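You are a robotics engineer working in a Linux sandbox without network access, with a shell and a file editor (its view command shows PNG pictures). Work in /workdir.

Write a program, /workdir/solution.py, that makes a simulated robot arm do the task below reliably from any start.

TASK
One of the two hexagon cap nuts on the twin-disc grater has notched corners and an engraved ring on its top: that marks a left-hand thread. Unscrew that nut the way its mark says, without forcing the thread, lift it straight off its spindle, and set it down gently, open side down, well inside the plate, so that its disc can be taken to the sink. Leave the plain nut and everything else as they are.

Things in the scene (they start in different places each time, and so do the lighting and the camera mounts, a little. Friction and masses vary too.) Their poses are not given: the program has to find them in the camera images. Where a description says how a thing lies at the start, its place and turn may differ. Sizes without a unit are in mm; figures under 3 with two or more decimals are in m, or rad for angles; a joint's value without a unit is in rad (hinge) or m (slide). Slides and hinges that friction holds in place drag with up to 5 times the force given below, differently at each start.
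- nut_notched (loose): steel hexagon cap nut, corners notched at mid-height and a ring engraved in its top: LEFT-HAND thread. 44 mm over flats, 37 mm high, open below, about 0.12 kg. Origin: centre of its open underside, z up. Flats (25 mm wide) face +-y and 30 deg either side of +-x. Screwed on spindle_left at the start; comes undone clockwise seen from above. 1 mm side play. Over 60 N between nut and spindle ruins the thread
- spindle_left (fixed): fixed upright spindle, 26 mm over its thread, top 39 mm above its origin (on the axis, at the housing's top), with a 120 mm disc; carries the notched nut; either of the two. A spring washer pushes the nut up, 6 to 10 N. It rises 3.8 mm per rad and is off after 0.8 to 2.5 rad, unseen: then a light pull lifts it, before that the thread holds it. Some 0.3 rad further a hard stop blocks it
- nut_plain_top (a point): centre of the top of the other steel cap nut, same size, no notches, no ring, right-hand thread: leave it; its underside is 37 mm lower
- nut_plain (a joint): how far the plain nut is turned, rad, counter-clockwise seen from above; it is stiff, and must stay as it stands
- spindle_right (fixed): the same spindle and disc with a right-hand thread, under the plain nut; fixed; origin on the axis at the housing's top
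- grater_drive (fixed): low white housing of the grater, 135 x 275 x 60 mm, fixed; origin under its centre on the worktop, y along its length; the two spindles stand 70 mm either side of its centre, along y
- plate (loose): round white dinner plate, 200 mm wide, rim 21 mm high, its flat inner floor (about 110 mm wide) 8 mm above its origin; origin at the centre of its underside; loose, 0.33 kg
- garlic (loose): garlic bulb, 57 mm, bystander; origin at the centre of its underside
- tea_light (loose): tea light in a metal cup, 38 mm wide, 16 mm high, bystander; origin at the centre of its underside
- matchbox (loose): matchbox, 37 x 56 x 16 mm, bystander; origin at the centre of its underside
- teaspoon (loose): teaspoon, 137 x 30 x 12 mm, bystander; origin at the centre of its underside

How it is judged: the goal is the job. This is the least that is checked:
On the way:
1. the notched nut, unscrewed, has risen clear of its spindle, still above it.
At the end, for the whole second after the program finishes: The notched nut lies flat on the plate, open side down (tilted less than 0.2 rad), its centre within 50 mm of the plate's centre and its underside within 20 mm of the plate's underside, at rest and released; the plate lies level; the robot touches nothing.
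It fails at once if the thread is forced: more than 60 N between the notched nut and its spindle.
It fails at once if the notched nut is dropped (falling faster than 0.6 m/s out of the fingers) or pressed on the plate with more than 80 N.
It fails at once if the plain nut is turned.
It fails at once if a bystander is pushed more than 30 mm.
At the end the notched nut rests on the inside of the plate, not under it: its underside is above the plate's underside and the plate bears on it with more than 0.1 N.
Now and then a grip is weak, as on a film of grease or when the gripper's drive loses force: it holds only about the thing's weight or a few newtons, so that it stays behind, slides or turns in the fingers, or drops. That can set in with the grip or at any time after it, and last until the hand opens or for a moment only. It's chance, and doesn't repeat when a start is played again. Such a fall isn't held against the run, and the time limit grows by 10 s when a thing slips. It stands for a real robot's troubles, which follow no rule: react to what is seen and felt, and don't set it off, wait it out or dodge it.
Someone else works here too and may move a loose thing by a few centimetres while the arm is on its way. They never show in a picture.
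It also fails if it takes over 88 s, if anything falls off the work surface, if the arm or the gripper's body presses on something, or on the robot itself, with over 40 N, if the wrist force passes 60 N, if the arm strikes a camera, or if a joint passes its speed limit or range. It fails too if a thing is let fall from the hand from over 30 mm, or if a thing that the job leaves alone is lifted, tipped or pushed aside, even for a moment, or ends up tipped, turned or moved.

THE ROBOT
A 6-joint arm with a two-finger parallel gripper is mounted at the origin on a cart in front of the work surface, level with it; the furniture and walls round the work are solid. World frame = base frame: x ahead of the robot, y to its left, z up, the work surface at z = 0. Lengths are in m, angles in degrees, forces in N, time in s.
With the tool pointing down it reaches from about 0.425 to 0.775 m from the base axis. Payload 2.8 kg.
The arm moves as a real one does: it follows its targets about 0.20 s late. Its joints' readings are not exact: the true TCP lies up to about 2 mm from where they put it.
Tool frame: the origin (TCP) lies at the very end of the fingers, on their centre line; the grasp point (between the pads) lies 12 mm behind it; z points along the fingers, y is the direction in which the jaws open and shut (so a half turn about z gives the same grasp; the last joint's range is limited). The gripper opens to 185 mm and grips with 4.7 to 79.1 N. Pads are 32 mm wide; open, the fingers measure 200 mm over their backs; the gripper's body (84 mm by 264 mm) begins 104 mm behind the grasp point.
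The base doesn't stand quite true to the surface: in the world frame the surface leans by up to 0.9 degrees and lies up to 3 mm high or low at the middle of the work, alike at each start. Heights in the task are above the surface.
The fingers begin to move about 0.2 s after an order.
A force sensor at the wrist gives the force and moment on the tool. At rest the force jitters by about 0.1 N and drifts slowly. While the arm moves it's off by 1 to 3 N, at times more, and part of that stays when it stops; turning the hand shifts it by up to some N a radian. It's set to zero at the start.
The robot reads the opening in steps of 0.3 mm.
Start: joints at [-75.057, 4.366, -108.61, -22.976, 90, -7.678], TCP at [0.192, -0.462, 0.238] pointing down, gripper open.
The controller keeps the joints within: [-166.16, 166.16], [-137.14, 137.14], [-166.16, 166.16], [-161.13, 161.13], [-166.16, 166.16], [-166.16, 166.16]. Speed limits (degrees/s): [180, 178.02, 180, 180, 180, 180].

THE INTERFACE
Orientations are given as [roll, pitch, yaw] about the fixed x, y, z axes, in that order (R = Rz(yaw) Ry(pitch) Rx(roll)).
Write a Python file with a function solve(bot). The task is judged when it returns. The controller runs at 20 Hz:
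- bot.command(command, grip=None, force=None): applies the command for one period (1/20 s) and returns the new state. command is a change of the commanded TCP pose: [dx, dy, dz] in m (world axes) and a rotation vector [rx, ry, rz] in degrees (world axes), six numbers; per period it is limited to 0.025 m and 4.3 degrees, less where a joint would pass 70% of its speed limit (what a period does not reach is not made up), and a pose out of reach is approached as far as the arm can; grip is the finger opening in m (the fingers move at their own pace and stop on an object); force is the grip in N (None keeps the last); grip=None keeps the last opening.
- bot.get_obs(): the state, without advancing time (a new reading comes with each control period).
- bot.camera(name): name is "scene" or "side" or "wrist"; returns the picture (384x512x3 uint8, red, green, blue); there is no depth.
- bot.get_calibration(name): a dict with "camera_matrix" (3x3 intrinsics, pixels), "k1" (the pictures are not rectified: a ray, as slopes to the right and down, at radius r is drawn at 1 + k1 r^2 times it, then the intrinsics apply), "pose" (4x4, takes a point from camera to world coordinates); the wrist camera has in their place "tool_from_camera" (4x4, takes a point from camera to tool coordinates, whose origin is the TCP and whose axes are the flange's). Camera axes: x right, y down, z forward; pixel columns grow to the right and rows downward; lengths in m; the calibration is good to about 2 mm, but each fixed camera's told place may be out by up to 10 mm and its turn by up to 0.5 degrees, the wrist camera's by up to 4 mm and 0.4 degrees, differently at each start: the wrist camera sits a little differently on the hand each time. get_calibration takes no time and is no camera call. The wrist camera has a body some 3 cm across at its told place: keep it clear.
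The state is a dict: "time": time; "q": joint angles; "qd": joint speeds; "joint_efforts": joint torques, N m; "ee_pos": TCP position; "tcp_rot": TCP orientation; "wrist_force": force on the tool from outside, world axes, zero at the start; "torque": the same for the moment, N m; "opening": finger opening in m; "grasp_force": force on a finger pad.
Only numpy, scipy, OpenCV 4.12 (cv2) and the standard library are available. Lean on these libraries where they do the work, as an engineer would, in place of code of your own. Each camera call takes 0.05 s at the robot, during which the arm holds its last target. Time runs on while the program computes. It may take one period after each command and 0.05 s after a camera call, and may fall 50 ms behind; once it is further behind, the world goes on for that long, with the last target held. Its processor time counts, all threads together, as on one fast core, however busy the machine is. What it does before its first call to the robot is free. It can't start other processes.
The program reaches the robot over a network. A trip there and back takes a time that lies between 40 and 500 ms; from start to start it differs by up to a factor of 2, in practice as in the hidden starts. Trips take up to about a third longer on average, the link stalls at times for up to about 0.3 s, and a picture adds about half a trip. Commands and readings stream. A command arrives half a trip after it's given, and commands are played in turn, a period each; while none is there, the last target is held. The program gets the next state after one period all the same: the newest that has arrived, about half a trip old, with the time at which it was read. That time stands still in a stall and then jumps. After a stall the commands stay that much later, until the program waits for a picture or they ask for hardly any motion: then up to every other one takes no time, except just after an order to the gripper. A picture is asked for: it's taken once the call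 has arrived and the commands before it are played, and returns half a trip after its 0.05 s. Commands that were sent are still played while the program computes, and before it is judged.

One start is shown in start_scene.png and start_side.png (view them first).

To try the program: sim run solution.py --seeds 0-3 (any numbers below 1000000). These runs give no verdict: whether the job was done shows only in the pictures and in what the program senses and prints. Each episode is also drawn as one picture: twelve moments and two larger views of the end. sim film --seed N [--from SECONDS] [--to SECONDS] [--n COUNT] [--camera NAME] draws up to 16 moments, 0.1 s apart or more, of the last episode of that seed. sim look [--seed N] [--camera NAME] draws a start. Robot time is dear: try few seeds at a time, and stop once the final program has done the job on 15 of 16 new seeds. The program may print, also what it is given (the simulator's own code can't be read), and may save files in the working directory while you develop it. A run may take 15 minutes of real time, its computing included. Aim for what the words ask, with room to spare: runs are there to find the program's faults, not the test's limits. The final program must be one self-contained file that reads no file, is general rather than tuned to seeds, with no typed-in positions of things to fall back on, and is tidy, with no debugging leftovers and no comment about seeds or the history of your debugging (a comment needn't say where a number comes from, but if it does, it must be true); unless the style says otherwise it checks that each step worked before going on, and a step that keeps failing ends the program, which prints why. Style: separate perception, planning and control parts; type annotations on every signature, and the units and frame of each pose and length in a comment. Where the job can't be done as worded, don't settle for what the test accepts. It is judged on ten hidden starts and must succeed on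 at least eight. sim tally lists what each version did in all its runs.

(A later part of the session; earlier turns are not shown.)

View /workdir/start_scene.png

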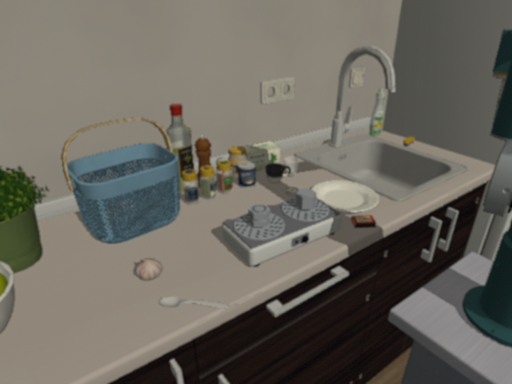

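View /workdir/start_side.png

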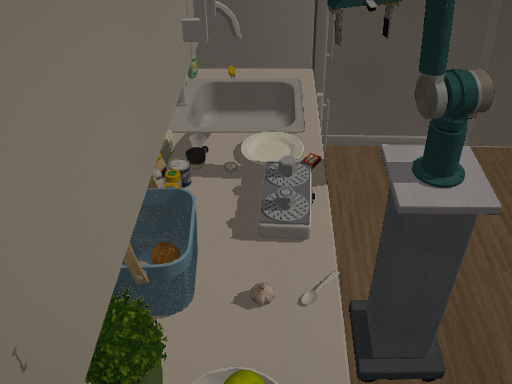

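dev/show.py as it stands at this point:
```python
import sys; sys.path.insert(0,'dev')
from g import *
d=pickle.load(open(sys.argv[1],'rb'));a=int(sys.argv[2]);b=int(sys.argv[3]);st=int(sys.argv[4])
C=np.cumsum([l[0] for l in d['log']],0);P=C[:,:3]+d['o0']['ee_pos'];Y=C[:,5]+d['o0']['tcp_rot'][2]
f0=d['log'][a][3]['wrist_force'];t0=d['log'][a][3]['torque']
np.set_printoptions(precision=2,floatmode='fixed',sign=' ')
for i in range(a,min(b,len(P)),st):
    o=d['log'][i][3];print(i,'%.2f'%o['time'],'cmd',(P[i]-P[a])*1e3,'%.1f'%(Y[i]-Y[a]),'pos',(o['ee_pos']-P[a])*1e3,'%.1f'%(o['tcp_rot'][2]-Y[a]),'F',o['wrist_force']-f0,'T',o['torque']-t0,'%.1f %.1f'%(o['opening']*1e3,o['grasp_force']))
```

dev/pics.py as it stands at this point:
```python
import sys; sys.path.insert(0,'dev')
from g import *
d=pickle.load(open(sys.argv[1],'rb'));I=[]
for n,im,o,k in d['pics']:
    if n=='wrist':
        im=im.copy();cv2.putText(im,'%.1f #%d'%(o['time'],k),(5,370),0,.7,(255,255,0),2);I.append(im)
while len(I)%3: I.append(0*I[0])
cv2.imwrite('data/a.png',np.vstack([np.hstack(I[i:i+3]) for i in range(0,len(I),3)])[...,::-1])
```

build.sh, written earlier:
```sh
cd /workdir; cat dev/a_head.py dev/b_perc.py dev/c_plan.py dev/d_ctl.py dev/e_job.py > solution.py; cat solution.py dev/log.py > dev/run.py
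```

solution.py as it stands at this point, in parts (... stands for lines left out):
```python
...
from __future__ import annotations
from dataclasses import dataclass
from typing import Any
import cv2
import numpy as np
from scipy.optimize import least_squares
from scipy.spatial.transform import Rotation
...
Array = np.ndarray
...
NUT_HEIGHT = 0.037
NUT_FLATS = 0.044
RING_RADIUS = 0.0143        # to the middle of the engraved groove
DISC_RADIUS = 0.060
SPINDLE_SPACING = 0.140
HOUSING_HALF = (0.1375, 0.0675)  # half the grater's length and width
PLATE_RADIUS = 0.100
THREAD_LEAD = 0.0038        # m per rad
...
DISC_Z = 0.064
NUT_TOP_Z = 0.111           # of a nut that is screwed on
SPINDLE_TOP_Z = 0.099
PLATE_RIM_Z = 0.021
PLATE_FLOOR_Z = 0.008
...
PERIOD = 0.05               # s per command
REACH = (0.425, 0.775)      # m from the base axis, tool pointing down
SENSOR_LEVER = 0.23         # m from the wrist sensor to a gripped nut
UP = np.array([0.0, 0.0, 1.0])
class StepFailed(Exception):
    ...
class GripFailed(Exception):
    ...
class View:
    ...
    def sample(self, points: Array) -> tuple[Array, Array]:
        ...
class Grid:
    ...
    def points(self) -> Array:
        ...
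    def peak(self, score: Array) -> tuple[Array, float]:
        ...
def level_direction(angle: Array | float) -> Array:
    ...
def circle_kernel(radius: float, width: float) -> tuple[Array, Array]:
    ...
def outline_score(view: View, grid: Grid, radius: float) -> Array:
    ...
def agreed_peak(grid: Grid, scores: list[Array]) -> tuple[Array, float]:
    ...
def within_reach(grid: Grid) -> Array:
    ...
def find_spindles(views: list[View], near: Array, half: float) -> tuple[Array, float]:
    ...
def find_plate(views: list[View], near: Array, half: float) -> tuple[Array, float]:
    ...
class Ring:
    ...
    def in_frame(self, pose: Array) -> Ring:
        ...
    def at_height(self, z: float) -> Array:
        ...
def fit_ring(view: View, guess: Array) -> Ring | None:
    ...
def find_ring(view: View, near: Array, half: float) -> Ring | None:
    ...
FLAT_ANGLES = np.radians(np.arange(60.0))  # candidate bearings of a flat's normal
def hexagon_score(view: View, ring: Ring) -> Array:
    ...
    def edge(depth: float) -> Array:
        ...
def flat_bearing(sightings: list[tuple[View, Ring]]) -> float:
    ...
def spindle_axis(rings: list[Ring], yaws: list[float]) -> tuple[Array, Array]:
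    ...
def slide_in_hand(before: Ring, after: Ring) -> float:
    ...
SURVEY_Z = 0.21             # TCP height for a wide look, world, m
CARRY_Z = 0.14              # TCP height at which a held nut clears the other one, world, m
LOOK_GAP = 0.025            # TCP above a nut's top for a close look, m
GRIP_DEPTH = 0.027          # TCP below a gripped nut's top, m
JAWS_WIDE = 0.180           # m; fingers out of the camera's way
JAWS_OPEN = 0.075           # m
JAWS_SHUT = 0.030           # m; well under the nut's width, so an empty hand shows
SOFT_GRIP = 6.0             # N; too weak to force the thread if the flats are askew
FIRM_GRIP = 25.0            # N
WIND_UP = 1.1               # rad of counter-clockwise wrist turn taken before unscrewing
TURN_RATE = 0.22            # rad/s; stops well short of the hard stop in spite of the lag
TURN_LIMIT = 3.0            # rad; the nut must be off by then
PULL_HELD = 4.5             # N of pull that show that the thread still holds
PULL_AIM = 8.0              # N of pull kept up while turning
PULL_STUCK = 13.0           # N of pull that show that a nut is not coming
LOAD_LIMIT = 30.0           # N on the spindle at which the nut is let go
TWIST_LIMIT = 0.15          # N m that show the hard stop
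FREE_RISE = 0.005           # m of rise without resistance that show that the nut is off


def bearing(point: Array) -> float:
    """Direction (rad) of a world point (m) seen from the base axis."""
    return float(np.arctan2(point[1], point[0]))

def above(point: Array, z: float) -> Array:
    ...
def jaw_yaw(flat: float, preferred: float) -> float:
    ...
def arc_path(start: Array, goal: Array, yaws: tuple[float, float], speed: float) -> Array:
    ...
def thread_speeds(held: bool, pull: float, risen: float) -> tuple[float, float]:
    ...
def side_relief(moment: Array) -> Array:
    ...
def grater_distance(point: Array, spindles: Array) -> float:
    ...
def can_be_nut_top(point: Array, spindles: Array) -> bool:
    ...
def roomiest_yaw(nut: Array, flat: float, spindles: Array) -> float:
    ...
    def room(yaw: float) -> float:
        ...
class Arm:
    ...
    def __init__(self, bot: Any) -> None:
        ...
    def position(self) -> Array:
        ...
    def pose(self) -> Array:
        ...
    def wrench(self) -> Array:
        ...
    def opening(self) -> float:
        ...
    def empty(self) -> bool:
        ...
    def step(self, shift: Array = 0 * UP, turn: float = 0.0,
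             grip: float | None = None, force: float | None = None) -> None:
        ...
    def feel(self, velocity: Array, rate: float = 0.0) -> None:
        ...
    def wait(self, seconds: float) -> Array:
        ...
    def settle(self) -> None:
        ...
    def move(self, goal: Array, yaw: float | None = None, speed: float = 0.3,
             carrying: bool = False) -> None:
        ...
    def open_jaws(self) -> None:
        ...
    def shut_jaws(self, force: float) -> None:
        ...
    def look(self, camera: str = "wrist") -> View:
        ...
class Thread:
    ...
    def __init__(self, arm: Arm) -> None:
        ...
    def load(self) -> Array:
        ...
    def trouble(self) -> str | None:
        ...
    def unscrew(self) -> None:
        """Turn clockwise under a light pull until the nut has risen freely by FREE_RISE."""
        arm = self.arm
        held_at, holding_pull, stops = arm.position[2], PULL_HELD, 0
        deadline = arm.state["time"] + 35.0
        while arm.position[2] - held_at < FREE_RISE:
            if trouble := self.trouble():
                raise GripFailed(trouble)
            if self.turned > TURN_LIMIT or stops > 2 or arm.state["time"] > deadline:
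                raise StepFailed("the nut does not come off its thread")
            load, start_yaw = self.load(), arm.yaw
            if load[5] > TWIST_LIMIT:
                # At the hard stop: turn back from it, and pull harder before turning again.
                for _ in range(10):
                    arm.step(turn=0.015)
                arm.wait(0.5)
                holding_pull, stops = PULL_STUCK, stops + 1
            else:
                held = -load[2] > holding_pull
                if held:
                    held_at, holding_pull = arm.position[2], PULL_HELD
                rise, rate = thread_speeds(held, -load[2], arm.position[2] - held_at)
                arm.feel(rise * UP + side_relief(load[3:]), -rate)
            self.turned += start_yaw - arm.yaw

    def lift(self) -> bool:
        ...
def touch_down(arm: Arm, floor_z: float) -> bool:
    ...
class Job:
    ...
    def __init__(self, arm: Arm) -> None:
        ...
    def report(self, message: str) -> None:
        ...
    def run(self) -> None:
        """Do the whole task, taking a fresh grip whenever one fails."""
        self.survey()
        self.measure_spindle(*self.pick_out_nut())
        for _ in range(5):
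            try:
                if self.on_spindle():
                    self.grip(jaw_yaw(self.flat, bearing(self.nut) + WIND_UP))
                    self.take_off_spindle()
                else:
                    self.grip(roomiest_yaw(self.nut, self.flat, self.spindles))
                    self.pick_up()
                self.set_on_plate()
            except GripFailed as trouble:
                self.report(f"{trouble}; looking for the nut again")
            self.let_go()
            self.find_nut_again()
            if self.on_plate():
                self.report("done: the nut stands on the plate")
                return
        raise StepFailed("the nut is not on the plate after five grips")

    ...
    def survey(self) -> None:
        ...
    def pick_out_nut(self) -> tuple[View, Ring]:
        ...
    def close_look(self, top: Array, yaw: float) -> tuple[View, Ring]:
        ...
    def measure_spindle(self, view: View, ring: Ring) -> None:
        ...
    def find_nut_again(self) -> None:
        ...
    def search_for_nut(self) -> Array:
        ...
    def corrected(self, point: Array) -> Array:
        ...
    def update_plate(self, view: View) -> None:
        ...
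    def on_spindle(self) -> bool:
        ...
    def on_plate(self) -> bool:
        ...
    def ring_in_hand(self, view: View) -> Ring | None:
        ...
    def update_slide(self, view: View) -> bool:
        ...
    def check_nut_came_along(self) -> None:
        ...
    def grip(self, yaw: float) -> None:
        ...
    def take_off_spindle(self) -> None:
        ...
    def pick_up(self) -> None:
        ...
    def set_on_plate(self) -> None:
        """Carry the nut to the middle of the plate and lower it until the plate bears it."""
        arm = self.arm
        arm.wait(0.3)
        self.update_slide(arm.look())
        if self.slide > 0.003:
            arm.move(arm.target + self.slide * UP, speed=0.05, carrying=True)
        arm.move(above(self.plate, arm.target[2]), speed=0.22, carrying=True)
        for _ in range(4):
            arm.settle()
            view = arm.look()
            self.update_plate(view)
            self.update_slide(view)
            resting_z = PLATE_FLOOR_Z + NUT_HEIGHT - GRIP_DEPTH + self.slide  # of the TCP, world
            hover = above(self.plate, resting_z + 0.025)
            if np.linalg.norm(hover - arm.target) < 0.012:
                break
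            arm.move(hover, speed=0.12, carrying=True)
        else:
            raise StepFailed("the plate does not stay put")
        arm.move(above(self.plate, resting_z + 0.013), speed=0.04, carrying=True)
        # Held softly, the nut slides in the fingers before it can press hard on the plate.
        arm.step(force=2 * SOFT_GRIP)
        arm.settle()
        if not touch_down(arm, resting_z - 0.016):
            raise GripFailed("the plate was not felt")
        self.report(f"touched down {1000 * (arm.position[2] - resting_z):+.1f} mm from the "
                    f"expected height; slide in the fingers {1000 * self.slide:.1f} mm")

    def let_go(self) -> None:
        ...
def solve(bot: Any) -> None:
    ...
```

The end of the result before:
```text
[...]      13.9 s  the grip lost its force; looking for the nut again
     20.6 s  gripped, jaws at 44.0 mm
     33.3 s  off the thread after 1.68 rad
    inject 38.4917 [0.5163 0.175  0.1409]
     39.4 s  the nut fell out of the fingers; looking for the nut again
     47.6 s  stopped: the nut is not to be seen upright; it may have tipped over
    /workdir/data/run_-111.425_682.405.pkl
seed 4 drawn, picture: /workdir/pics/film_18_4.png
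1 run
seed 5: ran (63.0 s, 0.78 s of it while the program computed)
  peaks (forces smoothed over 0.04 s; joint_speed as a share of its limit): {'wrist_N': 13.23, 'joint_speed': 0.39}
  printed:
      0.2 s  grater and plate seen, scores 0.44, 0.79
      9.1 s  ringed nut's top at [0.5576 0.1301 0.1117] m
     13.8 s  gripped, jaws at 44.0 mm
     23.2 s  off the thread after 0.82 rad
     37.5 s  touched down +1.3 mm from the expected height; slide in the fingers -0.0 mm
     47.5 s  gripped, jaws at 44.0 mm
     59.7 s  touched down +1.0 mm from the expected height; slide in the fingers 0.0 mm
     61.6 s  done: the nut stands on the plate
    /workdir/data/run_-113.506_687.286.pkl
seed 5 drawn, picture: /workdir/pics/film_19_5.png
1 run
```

```bash
cd /workdir; python3 dev/show.py data/run_-103.728_688.552.pkl 218 580 7;python3 dev/pics.py data/run_-111.425_682.405.pkl; python3 -c "
import cv2;i=cv2.imread('data/a.png');cv2.imwrite('data/a.png',i[-768:])"
```

View /workdir/data/a.png

```text
218 12.67 cmd [ 0.00  0.00  0.00] 0.0 pos [-0.40 -1.57  0.70] 0.0 F [ 0.00  0.00  0.00] T [ 0.00  0.00  0.00] 74.9 0.0
225 13.02 cmd [ 0.00  0.00  0.00] 0.0 pos [-0.29 -1.54  0.81] 0.0 F [ 0.06  0.23 -0.09] T [ 0.01  0.02  0.00] 63.3 0.0
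232 13.37 cmd [ 0.00  0.00  0.00] 0.0 pos [-0.46 -1.54  0.70] 0.0 F [-2.09  0.03  0.79] T [-0.04  0.57 -0.02] 44.0 6.0
239 13.72 cmd [ 0.00  0.00  0.00] 0.0 pos [-0.37 -1.57  0.77] 0.0 F [ 1.61  0.29 -0.51] T [ 0.07 -0.39 -0.01] 44.0 25.0
246 14.07 cmd [ 0.00  0.00  0.00] 0.0 pos [-0.39 -1.56  0.74] 0.0 F [ 1.62  0.43 -0.53] T [ 0.08 -0.38 -0.01] 44.0 25.0
253 14.59 cmd [ 0.00  0.00  0.28] 0.0 pos [-0.41 -1.56  0.72] 0.0 F [ 1.73  0.52 -0.46] T [ 0.07 -0.38 -0.01] 44.0 25.0
260 14.95 cmd [ 0.00  0.00  0.44] 0.0 pos [-0.48 -1.60  0.85] 0.0 F [ 2.41  0.55 -3.77] T [ 0.12 -0.63 -0.02] 44.0 25.0
267 15.30 cmd [ 0.00  0.00  0.74] -1.3 pos [-0.56 -1.62  0.96] 0.0 F [ 4.04  1.18 -7.05] T [ 0.23 -1.04 -0.04] 44.0 25.0
274 15.64 cmd [ 0.00  0.00  1.05] -5.7 pos [-0.83 -1.66  1.13] -2.4 F [ 0.13  0.28 -6.45] T [-0.06 -0.12  0.02] 44.0 25.0
281 16.00 cmd [ 0.00  0.00  1.37] -10.1 pos [-0.76 -1.64  1.51] -6.9 F [-1.42  0.40 -7.56] T [ 0.05  0.27  0.03] 44.0 25.0
288 16.34 cmd [ 0.00  0.00  1.64] -14.5 pos [-0.62 -1.61  1.85] -11.2 F [ -1.03   0.57 -10.24] T [ 0.09  0.09  0.02] 44.0 25.0
295 16.70 cmd [ 0.00  0.00  1.86] -18.9 pos [-0.56 -1.62  2.20] -15.7 F [ -0.85   0.79 -11.84] T [ 0.11  0.07  0.02] 44.0 25.0
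302 17.04 cmd [ 0.00  0.00  2.05] -23.3 pos [-0.52 -1.59  2.47] -20.0 F [ -1.80   0.63 -12.73] T [ 0.08  0.16  0.01] 44.0 25.0
309 17.40 cmd [ 0.00  0.00  2.20] -27.1 pos [-0.43 -1.54  2.73] -23.4 F [ -2.09   1.72 -13.00] T [ 0.13  0.23  0.01] 44.0 25.0
316 17.74 cmd [ 0.00  0.00  2.36] -31.5 pos [-0.29 -1.50  3.02] -27.3 F [ -1.73   1.59 -13.25] T [ 0.19  0.09  0.00] 44.0 25.0
323 18.10 cmd [ 0.00  0.00  2.52] -35.9 pos [-0.19 -1.48  3.32] -31.8 F [ -1.39   1.71 -12.92] T [ 0.22  0.06  0.04] 44.0 25.0
330 18.45 cmd [ 0.00  0.00  2.70] -40.3 pos [-0.19 -1.46  3.50] -36.2 F [ -1.62   1.82 -11.97] T [ 0.11  0.03  0.02] 44.0 25.0
337 18.79 cmd [ 0.00  0.00  2.90] -44.7 pos [-0.11 -1.48  3.76] -40.5 F [ -1.94   2.24 -10.30] T [ 0.15  0.04  0.03] 44.0 25.0
344 19.14 cmd [ 0.00  0.00  3.14] -49.2 pos [-0.04 -1.46  4.02] -44.9 F [-1.93  2.40 -9.34] T [ 0.14 -0.01  0.04] 44.0 25.0
351 19.50 cmd [ 0.00  0.00  3.42] -53.6 pos [-0.05 -1.45  4.29] -49.4 F [-1.68  2.90 -7.83] T [ 0.16 -0.05  0.04] 44.0 25.0
358 19.85 cmd [ 0.00  0.00  3.72] -58.0 pos [-0.11 -1.48  4.48] -53.8 F [-1.62  3.02 -6.80] T [ 0.16 -0.03  0.06] 44.0 25.0
365 20.15 cmd [ 0.00  0.00  4.06] -62.4 pos [-0.12 -1.48  4.73] -57.6 F [-1.68  3.55 -5.56] T [ 0.19 -0.05  0.07] 44.0 25.0
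372 20.55 cmd [ 0.00  0.00  4.31] -65.5 pos [-0.18 -1.48  5.00] -62.0 F [-1.65  3.35 -4.95] T [ 0.19 -0.11  0.06] 44.0 25.0
379 20.90 cmd [ 0.00  0.00  4.67] -70.0 pos [-0.24 -1.50  5.21] -65.5 F [-1.55  3.85 -4.84] T [ 0.23 -0.14  0.06] 44.0 25.0
386 21.25 cmd [ 0.00  0.00  5.04] -74.4 pos [-0.32 -1.51  5.48] -69.9 F [-1.65  4.46 -4.95] T [ 0.25 -0.08  0.08] 44.0 25.0
393 21.60 cmd [ 0.00  0.00  5.40] -78.8 pos [-0.38 -1.53  5.77] -74.3 F [-1.27  4.08 -5.51] T [ 0.25 -0.16  0.09] 44.0 25.0
400 21.95 cmd [ 0.00  0.00  5.74] -83.2 pos [-0.39 -1.57  6.09] -78.7 F [-1.13  5.16 -6.12] T [ 0.25 -0.17  0.08] 44.0 25.0
407 22.30 cmd [ 0.00  0.00  6.07] -87.6 pos [-0.41 -1.54  6.41] -83.1 F [-1.26  5.07 -7.14] T [ 0.26 -0.24  0.09] 44.0 25.0
414 22.64 cmd [ 0.00  0.00  6.37] -92.0 pos [-0.44 -1.56  6.71] -87.4 F [-1.12  5.74 -8.13] T [ 0.33 -0.21  0.10] 44.0 25.0
421 23.00 cmd [ 0.00  0.00  6.65] -96.4 pos [-0.46 -1.54  6.99] -91.9 F [-0.66  5.75 -8.46] T [ 0.27 -0.25  0.10] 44.0 25.0
428 23.35 cmd [ 0.00  0.00  6.91] -100.8 pos [-0.39 -1.57  7.35] -96.4 F [-0.86  5.37 -9.11] T [ 0.20 -0.26  0.12] 44.0 25.0
435 23.69 cmd [ 0.00  0.00  7.17] -105.3 pos [-0.37 -1.54  7.64] -100.7 F [-0.61  5.21 -9.45] T [ 0.18 -0.29  0.12] 44.0 25.0
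442 24.05 cmd [ 0.00  0.00  7.42] -109.7 pos [-0.35 -1.55  7.94] -105.2 F [-0.19  5.84 -9.61] T [ 0.26 -0.22  0.14] 44.0 25.0
449 24.39 cmd [ 0.00  0.00  7.67] -114.1 pos [-0.33 -1.55  8.19] -109.5 F [-0.07  5.78 -9.41] T [ 0.18 -0.25  0.13] 44.0 25.0
456 24.75 cmd [ 0.00  0.00  7.92] -118.5 pos [-0.27 -1.52  8.51] -114.0 F [-0.25  5.85 -9.29] T [ 0.16 -0.24  0.13] 44.0 25.0
463 25.10 cmd [ 0.00  0.00  8.18] -122.9 pos [-0.24 -1.53  8.81] -118.4 F [ 0.33  6.45 -8.78] T [ 0.17 -0.21  0.15] 44.0 25.0
470 25.45 cmd [ 0.00  0.00  8.47] -127.3 pos [-0.08 -1.53  9.24] -122.8 F [ 0.17  5.94 -7.10] T [ 0.05 -0.21  0.14] 44.0 25.0
477 25.79 cmd [ 0.00  0.00  8.78] -129.8 pos [ 0.57 -1.21 10.42] -127.1 F [-0.82  8.16 -0.29] T [ 0.66  0.11  0.11] 44.0 25.0
484 26.14 cmd [ 0.00  0.00  9.06] -129.8 pos [ 0.26 -1.39 10.31] -129.7 F [ 1.21  5.82  1.33] T [ 0.13 -0.42  0.16] 44.0 25.0
491 26.50 cmd [ 0.00  0.00  9.34] -129.8 pos [-0.13 -1.53 10.00] -129.8 F [ 1.40  5.62  1.40] T [ 0.02 -0.50  0.17] 44.0 25.0
498 26.85 cmd [ 0.00  0.00  9.62] -129.8 pos [-0.29 -1.58 10.20] -129.8 F [ 2.36  5.44  0.26] T [-0.04 -0.70  0.16] 44.0 25.0
505 27.20 cmd [ 0.00  0.00  9.90] -129.8 pos [-0.39 -1.63 10.38] -129.8 F [ 3.56  4.93 -0.41] T [-0.12 -1.01  0.16] 44.0 25.0
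512 27.54 cmd [  0.00   0.00  10.18] -129.8 pos [-0.09 -1.64 10.95] -129.8 F [ 2.43  3.77  0.90] T [-0.46 -0.73  0.12] 44.0 25.0
519 27.90 cmd [  0.00   0.00  10.76] -129.8 pos [-0.14 -1.66 11.21] -129.8 F [ 3.34  4.07  1.22] T [-0.36 -0.99  0.13] 44.0 25.0
526 28.25 cmd [  0.00   0.00  11.46] -129.8 pos [-0.19 -1.66 11.78] -129.8 F [ 3.39  4.50  1.17] T [-0.24 -1.00  0.14] 44.0 25.0
533 28.59 cmd [  0.00   0.00  12.16] -129.8 pos [-0.35 -1.69 12.30] -129.8 F [ 3.07  4.68  0.91] T [-0.19 -0.88  0.15] 44.0 25.0
540 28.95 cmd [  0.00   0.00  12.86] -129.8 pos [-0.48 -1.70 12.90] -129.8 F [ 2.00  5.06  0.32] T [-0.13 -0.64  0.15] 44.0 25.0
547 29.29 cmd [  0.00   0.00  13.56] -129.8 pos [-0.56 -1.68 13.51] -129.8 F [ 0.91  5.17 -0.06] T [-0.00 -0.33  0.17] 44.0 25.0
554 29.64 cmd [  0.00   0.00  14.26] -129.8 pos [-0.57 -1.52 14.24] -129.8 F [ 0.23  5.80 -0.75] T [ 0.06 -0.11  0.17] 44.0 25.0
561 30.18 cmd [  0.00   0.00  15.08] -129.8 pos [-0.42 -1.47 15.32] -129.8 F [-0.41  6.10 -1.17] T [ 0.15  0.02  0.18] 44.0 25.0
568 30.52 cmd [  0.00   0.00  16.76] -129.8 pos [-0.41 -1.46 16.18] -129.8 F [-0.29  6.01 -1.50] T [ 0.16 -0.00  0.17] 44.0 25.0
575 30.84 cmd [  0.00   0.00  19.42] -129.8 pos [-0.36 -1.45 18.01] -129.8 F [-0.04  6.11 -1.81] T [ 0.16 -0.01  0.18] 44.0 25.0
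```

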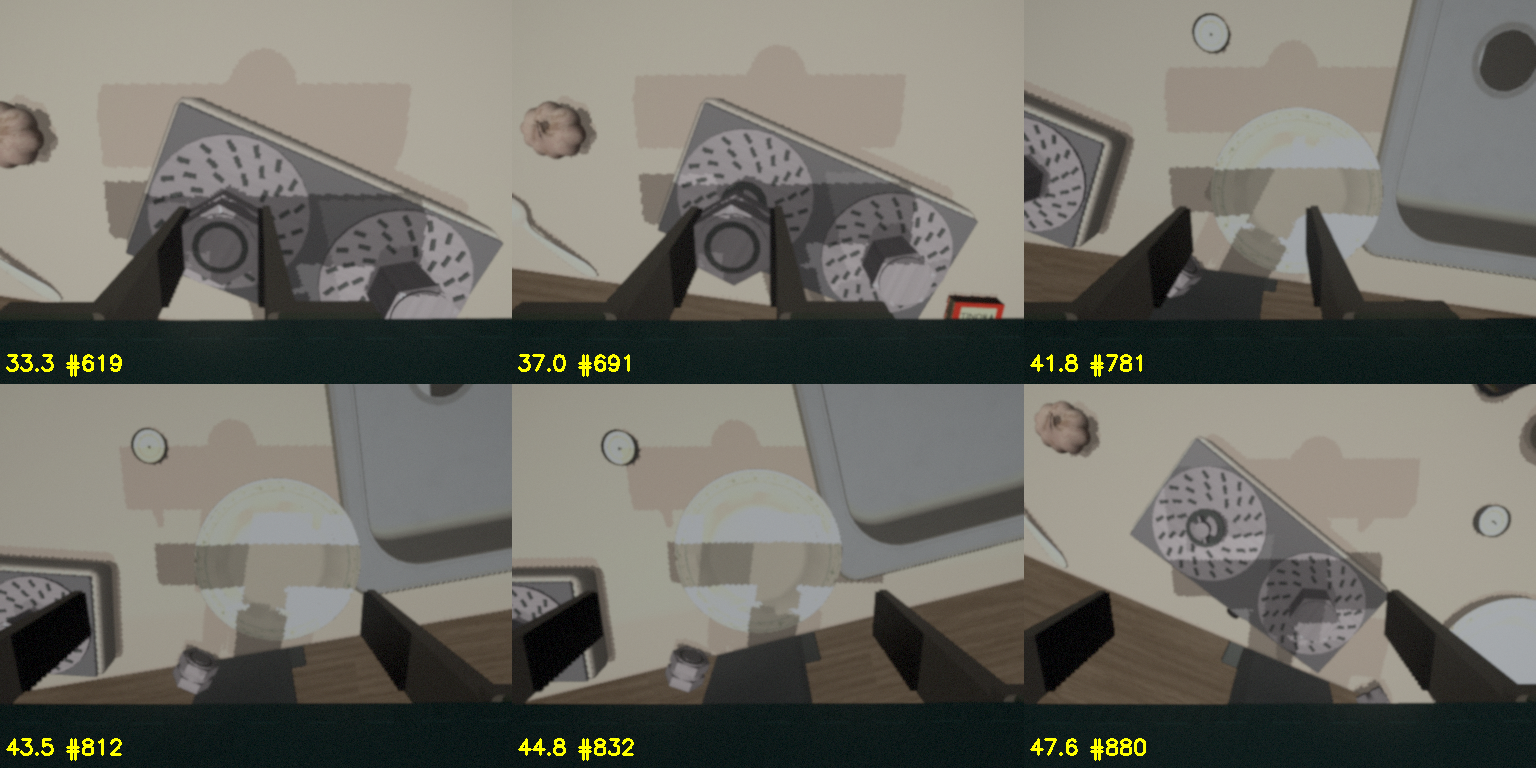

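```bash
cd /workdir; python3 - <<'E'
def sub(f,pairs):
    s=open(f).read()
    for a,b in pairs:
        assert s.count(a)==1,(f,a)
        s=s.replace(a,b)
    open(f,'w').write(s)
sub('dev/d_ctl.py',[('''            if load[5] > TWIST_LIMIT:
''','''            self.rest[5] += load[5] * PERIOD / TWIST_MEMORY
            if load[5] > TWIST_LIMIT:
''')])
sub('dev/c_plan.py',[('''TWIST_LIMIT = 0.15          # N m that show the hard stop
''','''TWIST_LIMIT = 0.15          # N m of sudden twist that show the hard stop
TWIST_MEMORY = 2.0          # s over which the twist's zero follows its drift with the turning
''')])
sub('dev/e_job.py',[('''        # Held softly, the nut slides in the fingers before it can press hard on the plate.
        arm.step(force=2 * SOFT_GRIP)
''',''),
('''                self.report("done: the nut stands on the plate")
''','''                offset = np.linalg.norm((self.nut - self.plate)[:2])
                self.report(f"done: the nut stands {1000 * offset:.0f} mm from the plate's centre")
''')])
E
sh dev/build.sh; sed -n '215,720p' solution.py
```

```text
                                    borderType=cv2.BORDER_CONSTANT)
                for sign, radius in ((1, cells), (-1, 0.6 * cells)))
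    for _ in range(4):
        guess, _ = grid.peak(score)
        ring = fit_ring(view, guess)
        if ring is not None and abs(ring.centre[2] - near[2]) < 0.035:
            return ring
        score[np.linalg.norm(grid.points() - guess, axis=-1) < 0.008] = -np.inf
    return None


FLAT_ANGLES = np.radians(np.arange(60.0))  # candidate bearings of a flat's normal


def hexagon_score(view: View, ring: Ring) -> Array:
    """How well a hexagon round the ring fits the picture, for each of FLAT_ANGLES."""
    bearings = (FLAT_ANGLES[:, None] + np.arange(6) * np.pi / 3).ravel()
    normal, tangent = level_direction(bearings), level_direction(bearings + np.pi / 2)
    facing = normal @ (ring.eye - ring.centre) > NUT_FLATS / 2 + 0.015
    along = np.linspace(-0.0105, 0.0105, 15)[:, None] * tangent[:, None]

    def edge(depth: float) -> Array:
        """Strength of each flat's straight level edge, `depth` m below the nut's top."""
        middle = ring.centre - (0, 0, depth) + along
        lines = np.array([view.sample(middle + apothem * normal[:, None])[0].mean(-1)
                          for apothem in NUT_FLATS / 2 + np.arange(-2, 3) * 0.0007])
        across = (lines[2:] - lines[:-2])[..., 1:-1]
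        lengthwise = (lines[..., 2:] - lines[..., :-2])[1:-1] / 2
        straight = across / np.sqrt(across ** 2 + 9 * lengthwise ** 2 + 0.03 ** 2)
        return np.abs(straight.mean(-1)).max(0) ** 2

    # The chamfered corners catch the light: they outshine the metal on either side.
    spots = level_direction(bearings[:, None] + np.pi / 6 + np.array([-0.25, 0.0, 0.25]))
    light = view.sample(ring.centre - (0, 0, 0.001) + 0.0225 * spots)[0].mean(-1)
    glint = np.clip((light[:, 1] - np.maximum(light[:, 0], light[:, 2])) / 0.15, 0, 1)
    sides = facing * (edge(NUT_HEIGHT / 2) + edge(NUT_HEIGHT))
    return (edge(0.002) + 0.5 * sides + 0.7 * glint).reshape(-1, 6).mean(1)


def flat_bearing(sightings: list[tuple[View, Ring]]) -> float:
    """World bearing (rad, modulo 60 degrees) of the normal of one of the nut's flats."""
    score = sum(hexagon_score(view, ring) for view, ring in sightings)
    weight = np.maximum(score - (0.35 * score.min() + 0.65 * score.max()), 0)
    return float(np.angle(weight @ np.exp(6j * FLAT_ANGLES)) / 6)


def spindle_axis(rings: list[Ring], yaws: list[float]) -> tuple[Array, Array]:
    """Centre of the nut's top (world, m) and the wrist camera's level error (m, at yaw 0).

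    The nut stays put while the camera's error turns with the hand, so like sightings at
    different tool yaws (world, rad) tell the two apart.
    """
    z = float(np.mean([ring.centre[2] for ring in rings]))
    turns = [Rotation.from_euler("z", yaw).as_matrix()[:2, :2] for yaw in yaws]
    model = np.vstack([np.hstack([np.eye(2), turn]) for turn in turns])
    seen = np.hstack([ring.at_height(z)[:2] for ring in rings])
    x, y, error_x, error_y = np.linalg.lstsq(model, seen, rcond=None)[0]
    return np.array([x, y, z]), np.array([error_x, error_y, 0.0])


def slide_in_hand(before: Ring, after: Ring) -> float:
    """How far (m) the nut has slid towards the fingertips between two tool-frame sightings."""
    ray = after.centre - after.eye
    offset = (before.centre - after.eye)[:2]
    share = (offset @ ray[:2]) / (ray[:2] @ ray[:2])
    return float(after.eye[2] + share * ray[2] - before.centre[2])


# ======================================================================================
# Planning
# ======================================================================================

SURVEY_Z = 0.21             # TCP height for a wide look, world, m
CARRY_Z = 0.14              # TCP height at which a held nut clears the other one, world, m
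LOOK_GAP = 0.025            # TCP above a nut's top for a close look, m
GRIP_DEPTH = 0.027          # TCP below a gripped nut's top, m
JAWS_WIDE = 0.180           # m; fingers out of the camera's way
JAWS_OPEN = 0.075           # m
JAWS_SHUT = 0.030           # m; well under the nut's width, so an empty hand shows
SOFT_GRIP = 6.0             # N; too weak to force the thread if the flats are askew
FIRM_GRIP = 25.0            # N
WIND_UP = 1.1               # rad of counter-clockwise wrist turn taken before unscrewing
TURN_RATE = 0.22            # rad/s; stops well short of the hard stop in spite of the lag
TURN_LIMIT = 3.0            # rad; the nut must be off by then
PULL_HELD = 4.5             # N of pull that show that the thread still holds
PULL_AIM = 8.0              # N of pull kept up while turning
PULL_STUCK = 13.0           # N of pull that show that a nut is not coming
LOAD_LIMIT = 30.0           # N on the spindle at which the nut is let go
TWIST_LIMIT = 0.15          # N m of sudden twist that show the hard stop
TWIST_MEMORY = 2.0          # s over which the twist's zero follows its drift with the turning
FREE_RISE = 0.005           # m of rise without resistance that show that the nut is off


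def bearing(point: Array) -> float:
    """Direction (rad) of a world point (m) seen from the base axis."""
    return float(np.arctan2(point[1], point[0]))


def above(point: Array, z: float) -> Array:
    """The world point (m) at height `z` (m) on the vertical through `point`."""
    return np.array([point[0], point[1], z])


def jaw_yaw(flat: float, preferred: float) -> float:
    """Tool yaw nearest `preferred` that squares the jaws to a flat facing `flat` (world, rad)."""
    return preferred + (flat + np.pi / 2 - preferred + np.pi / 6) % (np.pi / 3) - np.pi / 6


def arc_path(start: Array, goal: Array, yaws: tuple[float, float], speed: float) -> Array:
    """Smooth path round the base axis: one row of world x, y, z (m) and yaw (rad) per period.

    `speed` is the peak speed, m/s.
    """
    ends = np.array([[np.hypot(p[0], p[1]), bearing(p), p[2], yaw]
                     for p, yaw in zip((start, goal), yaws)])
    seconds = max(0.4, np.pi / 2 * np.linalg.norm(goal - start) / speed,
                  abs(yaws[1] - yaws[0]) / 0.8)
    count = int(np.ceil(seconds / PERIOD))
    blend = (1 - np.cos(np.pi * np.arange(1, count + 1) / count)) / 2
    radius, angle, z, yaw = (ends[0] + blend[:, None] * (ends[1] - ends[0])).T
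    return np.column_stack([radius * np.cos(angle), radius * np.sin(angle), z, yaw])


def thread_speeds(held: bool, pull: float, risen: float) -> tuple[float, float]:
    """Upward speed (m/s) and clockwise rate (rad/s) for a nut on its spindle.

    The nut is turned only while the thread holds it against the `pull` (N), so the turning ends
    by itself when it comes off; `risen` (m) is its free rise since. The hand never goes down:
    joint friction throws it sideways when it reverses.
    """
    if held:
        return TURN_RATE * THREAD_LEAD * np.clip(1 + (PULL_AIM - pull) / 12, 0, 2), TURN_RATE
    return (0.0008 if risen < 0.0015 else 0.002), 0.0


def side_relief(moment: Array) -> Array:
    """Level world velocity (m/s) that yields to the side load shown by a wrist `moment` (N m)."""
    load = np.array([-moment[1], moment[0], 0.0]) / SENSOR_LEVER
    return np.clip(0.00012 * (load - np.clip(load, -5.0, 5.0)), -0.0015, 0.0015)


def grater_distance(point: Array, spindles: Array) -> float:
    """Level distance (m) from a world point to the grater's housing; 0 above it."""
    length = (spindles[1] - spindles[0])[:2] / np.linalg.norm((spindles[1] - spindles[0])[:2])
    local = np.array([length, (-length[1], length[0])]) @ (point - spindles.mean(0))[:2]
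    return float(np.linalg.norm(np.maximum(np.abs(local) - HOUSING_HALF, 0)))


def can_be_nut_top(point: Array, spindles: Array) -> bool:
    """Whether a world point (m) is a nut's height above what lies beneath it."""
    support = DISC_Z if grater_distance(point, spindles) == 0 else 0.0
    return bool(-0.012 < point[2] - NUT_HEIGHT - support < 0.035)


def roomiest_yaw(nut: Array, flat: float, spindles: Array) -> float:
    """Tool yaw (world, rad) that keeps the fingers round a loose nut farthest from the grater."""
    def room(yaw: float) -> float:
        reach = JAWS_OPEN / 2 * level_direction(yaw + np.pi / 2)
        fingers = (nut + reach, nut - reach)
        if grater_distance(nut, spindles) > 0:
            return min(grater_distance(finger, spindles) for finger in fingers)
        return min(np.linalg.norm((finger - s)[:2]) for finger in fingers for s in spindles)

    return max((jaw_yaw(flat, bearing(nut)) + k * np.pi / 3 for k in (0, -1, 1)), key=room)


# ======================================================================================
# Control
# ======================================================================================

class Arm:
    """Streams pose targets to the robot and keeps its newest state."""

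    def __init__(self, bot: Any) -> None:
        self.bot = bot
        self.state = bot.get_obs()
        self.target = self.position                             # commanded TCP, world, m
        self.yaw = float(np.radians(self.state["tcp_rot"][2]))  # commanded yaw, world, rad
        self.stale = 0                                          # periods without a new reading

    @property
    def position(self) -> Array:
        """TCP as read, world, m."""
        return np.array(self.state["ee_pos"], float)

    @property
    def pose(self) -> Array:
        """4x4 world from tool as read, m."""
        pose = np.eye(4)
        pose[:3, :3] = Rotation.from_euler("xyz", self.state["tcp_rot"], degrees=True).as_matrix()
        pose[:3, 3] = self.position
        return pose

    @property
    def wrench(self) -> Array:
        """Force (N) and moment (N m) on the tool, world axes."""
        return np.concatenate([self.state["wrist_force"], self.state["torque"]])

    @property
    def opening(self) -> float:
        """Gap between the pads, m."""
        return float(self.state["opening"])

    @property
    def empty(self) -> bool:
        """Whether the jaws have shut past the nut's width."""
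        return self.opening < NUT_FLATS - 0.003

    def step(self, shift: Array = 0 * UP, turn: float = 0.0,
             grip: float | None = None, force: float | None = None) -> None:
        """One period: move the target by `shift` (world, m) and `turn` (rad about world z)."""
        self.target = self.target + shift
        self.yaw += turn
        previous = self.state["time"]
        self.state = self.bot.command([*shift, 0.0, 0.0, np.degrees(turn)], grip, force)
        self.stale = self.stale + 1 if self.state["time"] == previous else 0

    def feel(self, velocity: Array, rate: float = 0.0) -> None:
        """One period at `velocity` (world, m/s) and `rate` (rad/s); none while the link stalls."""
        seconds = PERIOD if self.stale < 2 else 0.0
        self.step(velocity * seconds, rate * seconds)

    def wait(self, seconds: float) -> Array:
        """Hold still for `seconds` of the robot's time; returns the mean of the last wrenches."""
        end, wrenches = self.state["time"] + seconds, []
        while self.state["time"] < end:
            self.step()
            wrenches.append(self.wrench)
        return np.mean(wrenches[-4:], axis=0)

    def settle(self) -> None:
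        """Wait until the arm has arrived at its target."""
        for _ in range(60):
            yaw_error = np.sin(np.radians(self.state["tcp_rot"][2]) - self.yaw)
            if np.linalg.norm(self.position - self.target) < 0.003 and abs(yaw_error) < 0.01:
                self.wait(0.25)
                return
            self.step()
        raise StepFailed("the arm does not reach its target")

    def move(self, goal: Array, yaw: float | None = None, speed: float = 0.3,
             carrying: bool = False) -> None:
        """Go to `goal` (world, m) and `yaw` (world, rad) at up to `speed` (m/s)."""
        start_force = self.wrench[2]
        for row in arc_path(self.target, goal, (self.yaw, self.yaw if yaw is None else yaw), speed):
            self.step(row[:3] - self.target, row[3] - self.yaw)
            if carrying and self.empty:
                raise GripFailed("the nut fell out of the fingers")
            if self.wrench[2] - start_force > 15.0:
                self.move(self.position + 0.02 * UP)
                raise StepFailed("the hand met something on its way")

    def open_jaws(self) -> None:
        """Let go, and check that the jaws have opened."""
        self.step(grip=JAWS_OPEN)
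        for _ in range(60):
            if self.opening > JAWS_OPEN - 0.005:
                return
            self.step()
        raise StepFailed("the jaws do not open")

    def shut_jaws(self, force: float) -> None:
        """Close with `force` (N) until the jaws stand still on something, or are shut."""
        self.step(grip=JAWS_SHUT, force=force)
        self.wait(0.5)
        for _ in range(20):
            before = self.opening
            self.wait(0.15)
            if abs(self.opening - before) < 0.0004 and self.opening < JAWS_OPEN - 0.005:
                return
        raise StepFailed("the jaws do not close")

    def look(self, camera: str = "wrist") -> View:
        """Take a picture and place its camera in the world."""
        image = np.asarray(self.bot.camera(camera), np.float32)
        self.state = self.bot.get_obs()
        told = self.bot.get_calibration(camera)
        pose = self.pose @ told["tool_from_camera"] if camera == "wrist" else told["pose"]
        return View(image, np.array(told["camera_matrix"]), told["k1"], np.array(pose))


class Thread:
    """Works a gripped nut off its spindle by feel."""

    def __init__(self, arm: Arm) -> None:
        self.arm = arm
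        self.turned = 0.0           # rad clockwise, over all grips
        self.rest = np.zeros(6)     # the wrench with the hand round the nut but not touching it

    def load(self) -> Array:
        """The wrench from the nut (N, N m, world axes)."""
        return self.arm.wrench - self.rest

    def trouble(self) -> str | None:
        """What, if anything, is wrong with the grip or the load on the spindle."""
        load = self.load()
        if self.arm.empty or self.arm.state["grasp_force"] < 0.8 * FIRM_GRIP:
            return "the grip lost its force"
        if abs(load[2]) > LOAD_LIMIT or np.linalg.norm(load[3:5]) / SENSOR_LEVER > LOAD_LIMIT:
            return "the load on the spindle grew too high"
        return None

    def unscrew(self) -> None:
        """Turn clockwise under a light pull until the nut has risen freely by FREE_RISE."""
        arm = self.arm
        held_at, holding_pull, stops = arm.position[2], PULL_HELD, 0
        deadline = arm.state["time"] + 35.0
        while arm.position[2] - held_at < FREE_RISE:
            if trouble := self.trouble():
                raise GripFailed(trouble)
            if self.turned > TURN_LIMIT or stops > 2 or arm.state["time"] > deadline:
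                raise StepFailed("the nut does not come off its thread")
            load, start_yaw = self.load(), arm.yaw
            self.rest[5] += load[5] * PERIOD / TWIST_MEMORY
            if load[5] > TWIST_LIMIT:
                # At the hard stop: turn back from it, and pull harder before turning again.
                for _ in range(10):
                    arm.step(turn=0.015)
                arm.wait(0.5)
                holding_pull, stops = PULL_STUCK, stops + 1
            else:
                held = -load[2] > holding_pull
                if held:
                    held_at, holding_pull = arm.position[2], PULL_HELD
                rise, rate = thread_speeds(held, -load[2], arm.position[2] - held_at)
                arm.feel(rise * UP + side_relief(load[3:]), -rate)
            self.turned += start_yaw - arm.yaw

    def lift(self) -> bool:
        """Raise the unscrewed nut straight up to the carrying height; False if it catches."""
        arm, speed = self.arm, 0.002
        start_z = arm.target[2]
        while arm.target[2] < CARRY_Z:
            if arm.empty:
                raise GripFailed("the nut stayed behind")
            underside = arm.target[2] + GRIP_DEPTH - NUT_HEIGHT
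            if underside < SPINDLE_TOP_Z - 0.003 and (trouble := self.trouble()):
                # The spindle still guides the nut, so it can be put back for a fresh grip.
                while arm.target[2] > start_z and self.load()[2] < 5.0:
                    arm.feel(-0.01 * UP)
                arm.wait(0.4)
                raise GripFailed(trouble)
            load = self.load()
            if -load[2] > PULL_STUCK:
                return False
            speed = min(speed + 0.008 * PERIOD, 0.03)
            arm.feel(speed * UP + side_relief(load[3:]))
        return True


def touch_down(arm: Arm, floor_z: float) -> bool:
    """Creep down until the load is borne; False if it isn't by TCP height `floor_z` (world, m)."""
    rest = arm.wait(0.3)[2]
    felt = 0
    while felt < 2:
        if arm.target[2] < floor_z:
            return False
        felt = felt + 1 if arm.wrench[2] - rest > 2.0 else 0
        arm.feel(-UP * (0.0 if felt else 0.003))
        if felt == 2 and arm.wait(0.3)[2] - rest < 1.0:
            felt = 0
    return True


# ======================================================================================
# The job
# ======================================================================================

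class Job:
    """Runs the steps in turn and checks each before going on."""

    def __init__(self, arm: Arm) -> None:
        self.arm = arm
        self.thread = Thread(arm)
        self.spindles = np.zeros((2, 3))    # centres of the discs, world, m
        self.plate = np.zeros(3)            # centre of the plate's rim, world, m
        self.axis = np.zeros(3)             # a point on the ringed nut's spindle, world, m
        self.camera_error = np.zeros(3)     # of the wrist camera at yaw 0, world axes, m
        self.nut = np.zeros(3)              # centre of the ringed nut's top, world, m
        self.flat = 0.0                     # bearing of one of its flats, world, rad
        self.gripped: Ring | None = None    # its ring just after gripping, tool frame
        self.slide = 0.0                    # how far it has slid down in the fingers since, m

    def report(self, message: str) -> None:
        """Print a message with the robot's time."""
        print(f"{self.arm.state['time']:5.1f} s  {message}")

    def run(self) -> None:
        """Do the whole task, taking a fresh grip whenever one fails."""
        self.survey()
        self.measure_spindle(*self.pick_out_nut())
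        for _ in range(5):
            try:
                if self.on_spindle():
                    self.grip(jaw_yaw(self.flat, bearing(self.nut) + WIND_UP))
                    self.take_off_spindle()
                else:
                    self.grip(roomiest_yaw(self.nut, self.flat, self.spindles))
                    self.pick_up()
                self.set_on_plate()
            except GripFailed as trouble:
                self.report(f"{trouble}; looking for the nut again")
            self.let_go()
            self.find_nut_again()
            if self.on_plate():
                offset = np.linalg.norm((self.nut - self.plate)[:2])
                self.report(f"done: the nut stands {1000 * offset:.0f} mm from the plate's centre")
                return
        raise StepFailed("the nut is not on the plate after five grips")

    # ---- finding things ----

    def survey(self) -> None:
        """Find the grater and the plate roughly with the fixed cameras."""
        middle = np.array([np.mean(REACH), 0.0])
        for _ in range(3):
            views = [self.arm.look("scene"), self.arm.look("side")]
            self.spindles, grater_score = find_spindles(views, middle, 0.55)
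            self.plate, plate_score = find_plate(views, middle, 0.5)
            if grater_score > 0.15 and plate_score > 0.3:
                self.report(f"grater and plate seen, scores {grater_score:.2f}, {plate_score:.2f}")
                return
        raise StepFailed("the fixed cameras do not show the grater and the plate")

    def pick_out_nut(self) -> tuple[View, Ring]:
        """Look down on both nuts until exactly one of them shows the ring."""
        arm = self.arm
        arm.step(grip=JAWS_WIDE)
        for turn, lift in ((0.0, 0.0), (0.6, 0.05), (-0.6, 0.08)):
            middle = self.spindles.mean(0)
            arm.move(above(middle, SURVEY_Z + lift), bearing(middle) + turn, speed=0.45)
            arm.settle()
            view = arm.look()
            spindles, score = find_spindles([view], middle, 0.19)
            if score > 0.25:
                self.spindles = spindles
            rings = [find_ring(view, above(disc, NUT_TOP_Z), 0.025) for disc in self.spindles]
            rings = [ring for ring in rings if ring is not None]
            if len(rings) == 1:
                return view, rings[0]
        raise StepFailed("cannot tell which nut has the ring")

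    def close_look(self, top: Array, yaw: float) -> tuple[View, Ring]:
        """Sight the ring from just above `top` (world, m), at tool `yaw` (rad) or near it."""
        for turn in (0.0, -0.3, 0.3):
            self.arm.move(top + LOOK_GAP * UP, yaw + turn, speed=0.2)
            self.arm.settle()
            view = self.arm.look()
            ring = find_ring(view, top, 0.015)
            if ring is not None:
                return view, ring
        raise StepFailed("the ring is not to be seen from close by")

    def measure_spindle(self, view: View, ring: Ring) -> None:
        """From a first sighting, get the nut's axis and flats exactly by two close looks."""
        top = ring.at_height(NUT_TOP_Z)
        grip_yaw = jaw_yaw(flat_bearing([(view, ring)]), bearing(top) + WIND_UP)
        self.arm.step(grip=JAWS_OPEN)
        sightings, yaws = [], []
        for yaw in (grip_yaw - np.pi / 2, grip_yaw):
            sightings.append(self.close_look(top, yaw))
            yaws.append(self.arm.yaw)
        self.nut, self.camera_error = spindle_axis([seen for _, seen in sightings], yaws)
        if np.linalg.norm(self.camera_error) > 0.012 or abs(self.nut[2] - NUT_TOP_Z) > 0.012:
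            raise StepFailed("the close looks at the nut do not agree")
        self.axis = self.nut.copy()
        self.flat = flat_bearing([(view, ring), *sightings])
        self.report(f"ringed nut's top at {np.round(self.nut, 4)} m")

    def find_nut_again(self) -> None:
        """Find the released nut: under the hand, or else wherever it has come to stand."""
        arm = self.arm
        view = arm.look()
        ring = (find_ring(view, arm.position - LOOK_GAP * UP, 0.02)
                or find_ring(view, self.axis, 0.01))
        if ring is None:
            view, ring = self.close_look(self.search_for_nut(), arm.yaw)
        self.flat = flat_bearing([(view, ring)])
        self.nut = self.corrected(ring.centre)
        if self.on_spindle():
            self.nut = above(self.axis, self.nut[2])
        elif np.linalg.norm((self.nut - self.plate)[:2]) < PLATE_RADIUS:
            self.update_plate(view)

    def search_for_nut(self) -> Array:
        """Go above the nut, upright on the grater, plate or worktop; returns its top (world, m)."""
        arm = self.arm
        arm.move(above(arm.target, max(arm.target[2], CARRY_Z)))
        arm.step(grip=JAWS_WIDE)
        for spot in (arm.target, self.plate, self.spindles.mean(0)):
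            arm.move(above(spot, SURVEY_Z), bearing(spot))
            arm.settle()
            view = arm.look()
            for z in (NUT_TOP_Z, NUT_HEIGHT + PLATE_FLOOR_Z / 2):
                ring = find_ring(view, above(spot, z), 0.2)
                if ring is not None and can_be_nut_top(ring.centre, self.spindles):
                    arm.step(grip=JAWS_OPEN)
                    arm.move(above(ring.centre, CARRY_Z))
                    return ring.centre
        raise StepFailed("the nut is not to be seen upright; it may have tipped over")

    def corrected(self, point: Array) -> Array:
        """A world point (m) just seen by the wrist camera, less the camera's error."""
        return point - Rotation.from_euler("z", self.arm.yaw).apply(self.camera_error)

    def update_plate(self, view: View) -> None:
```

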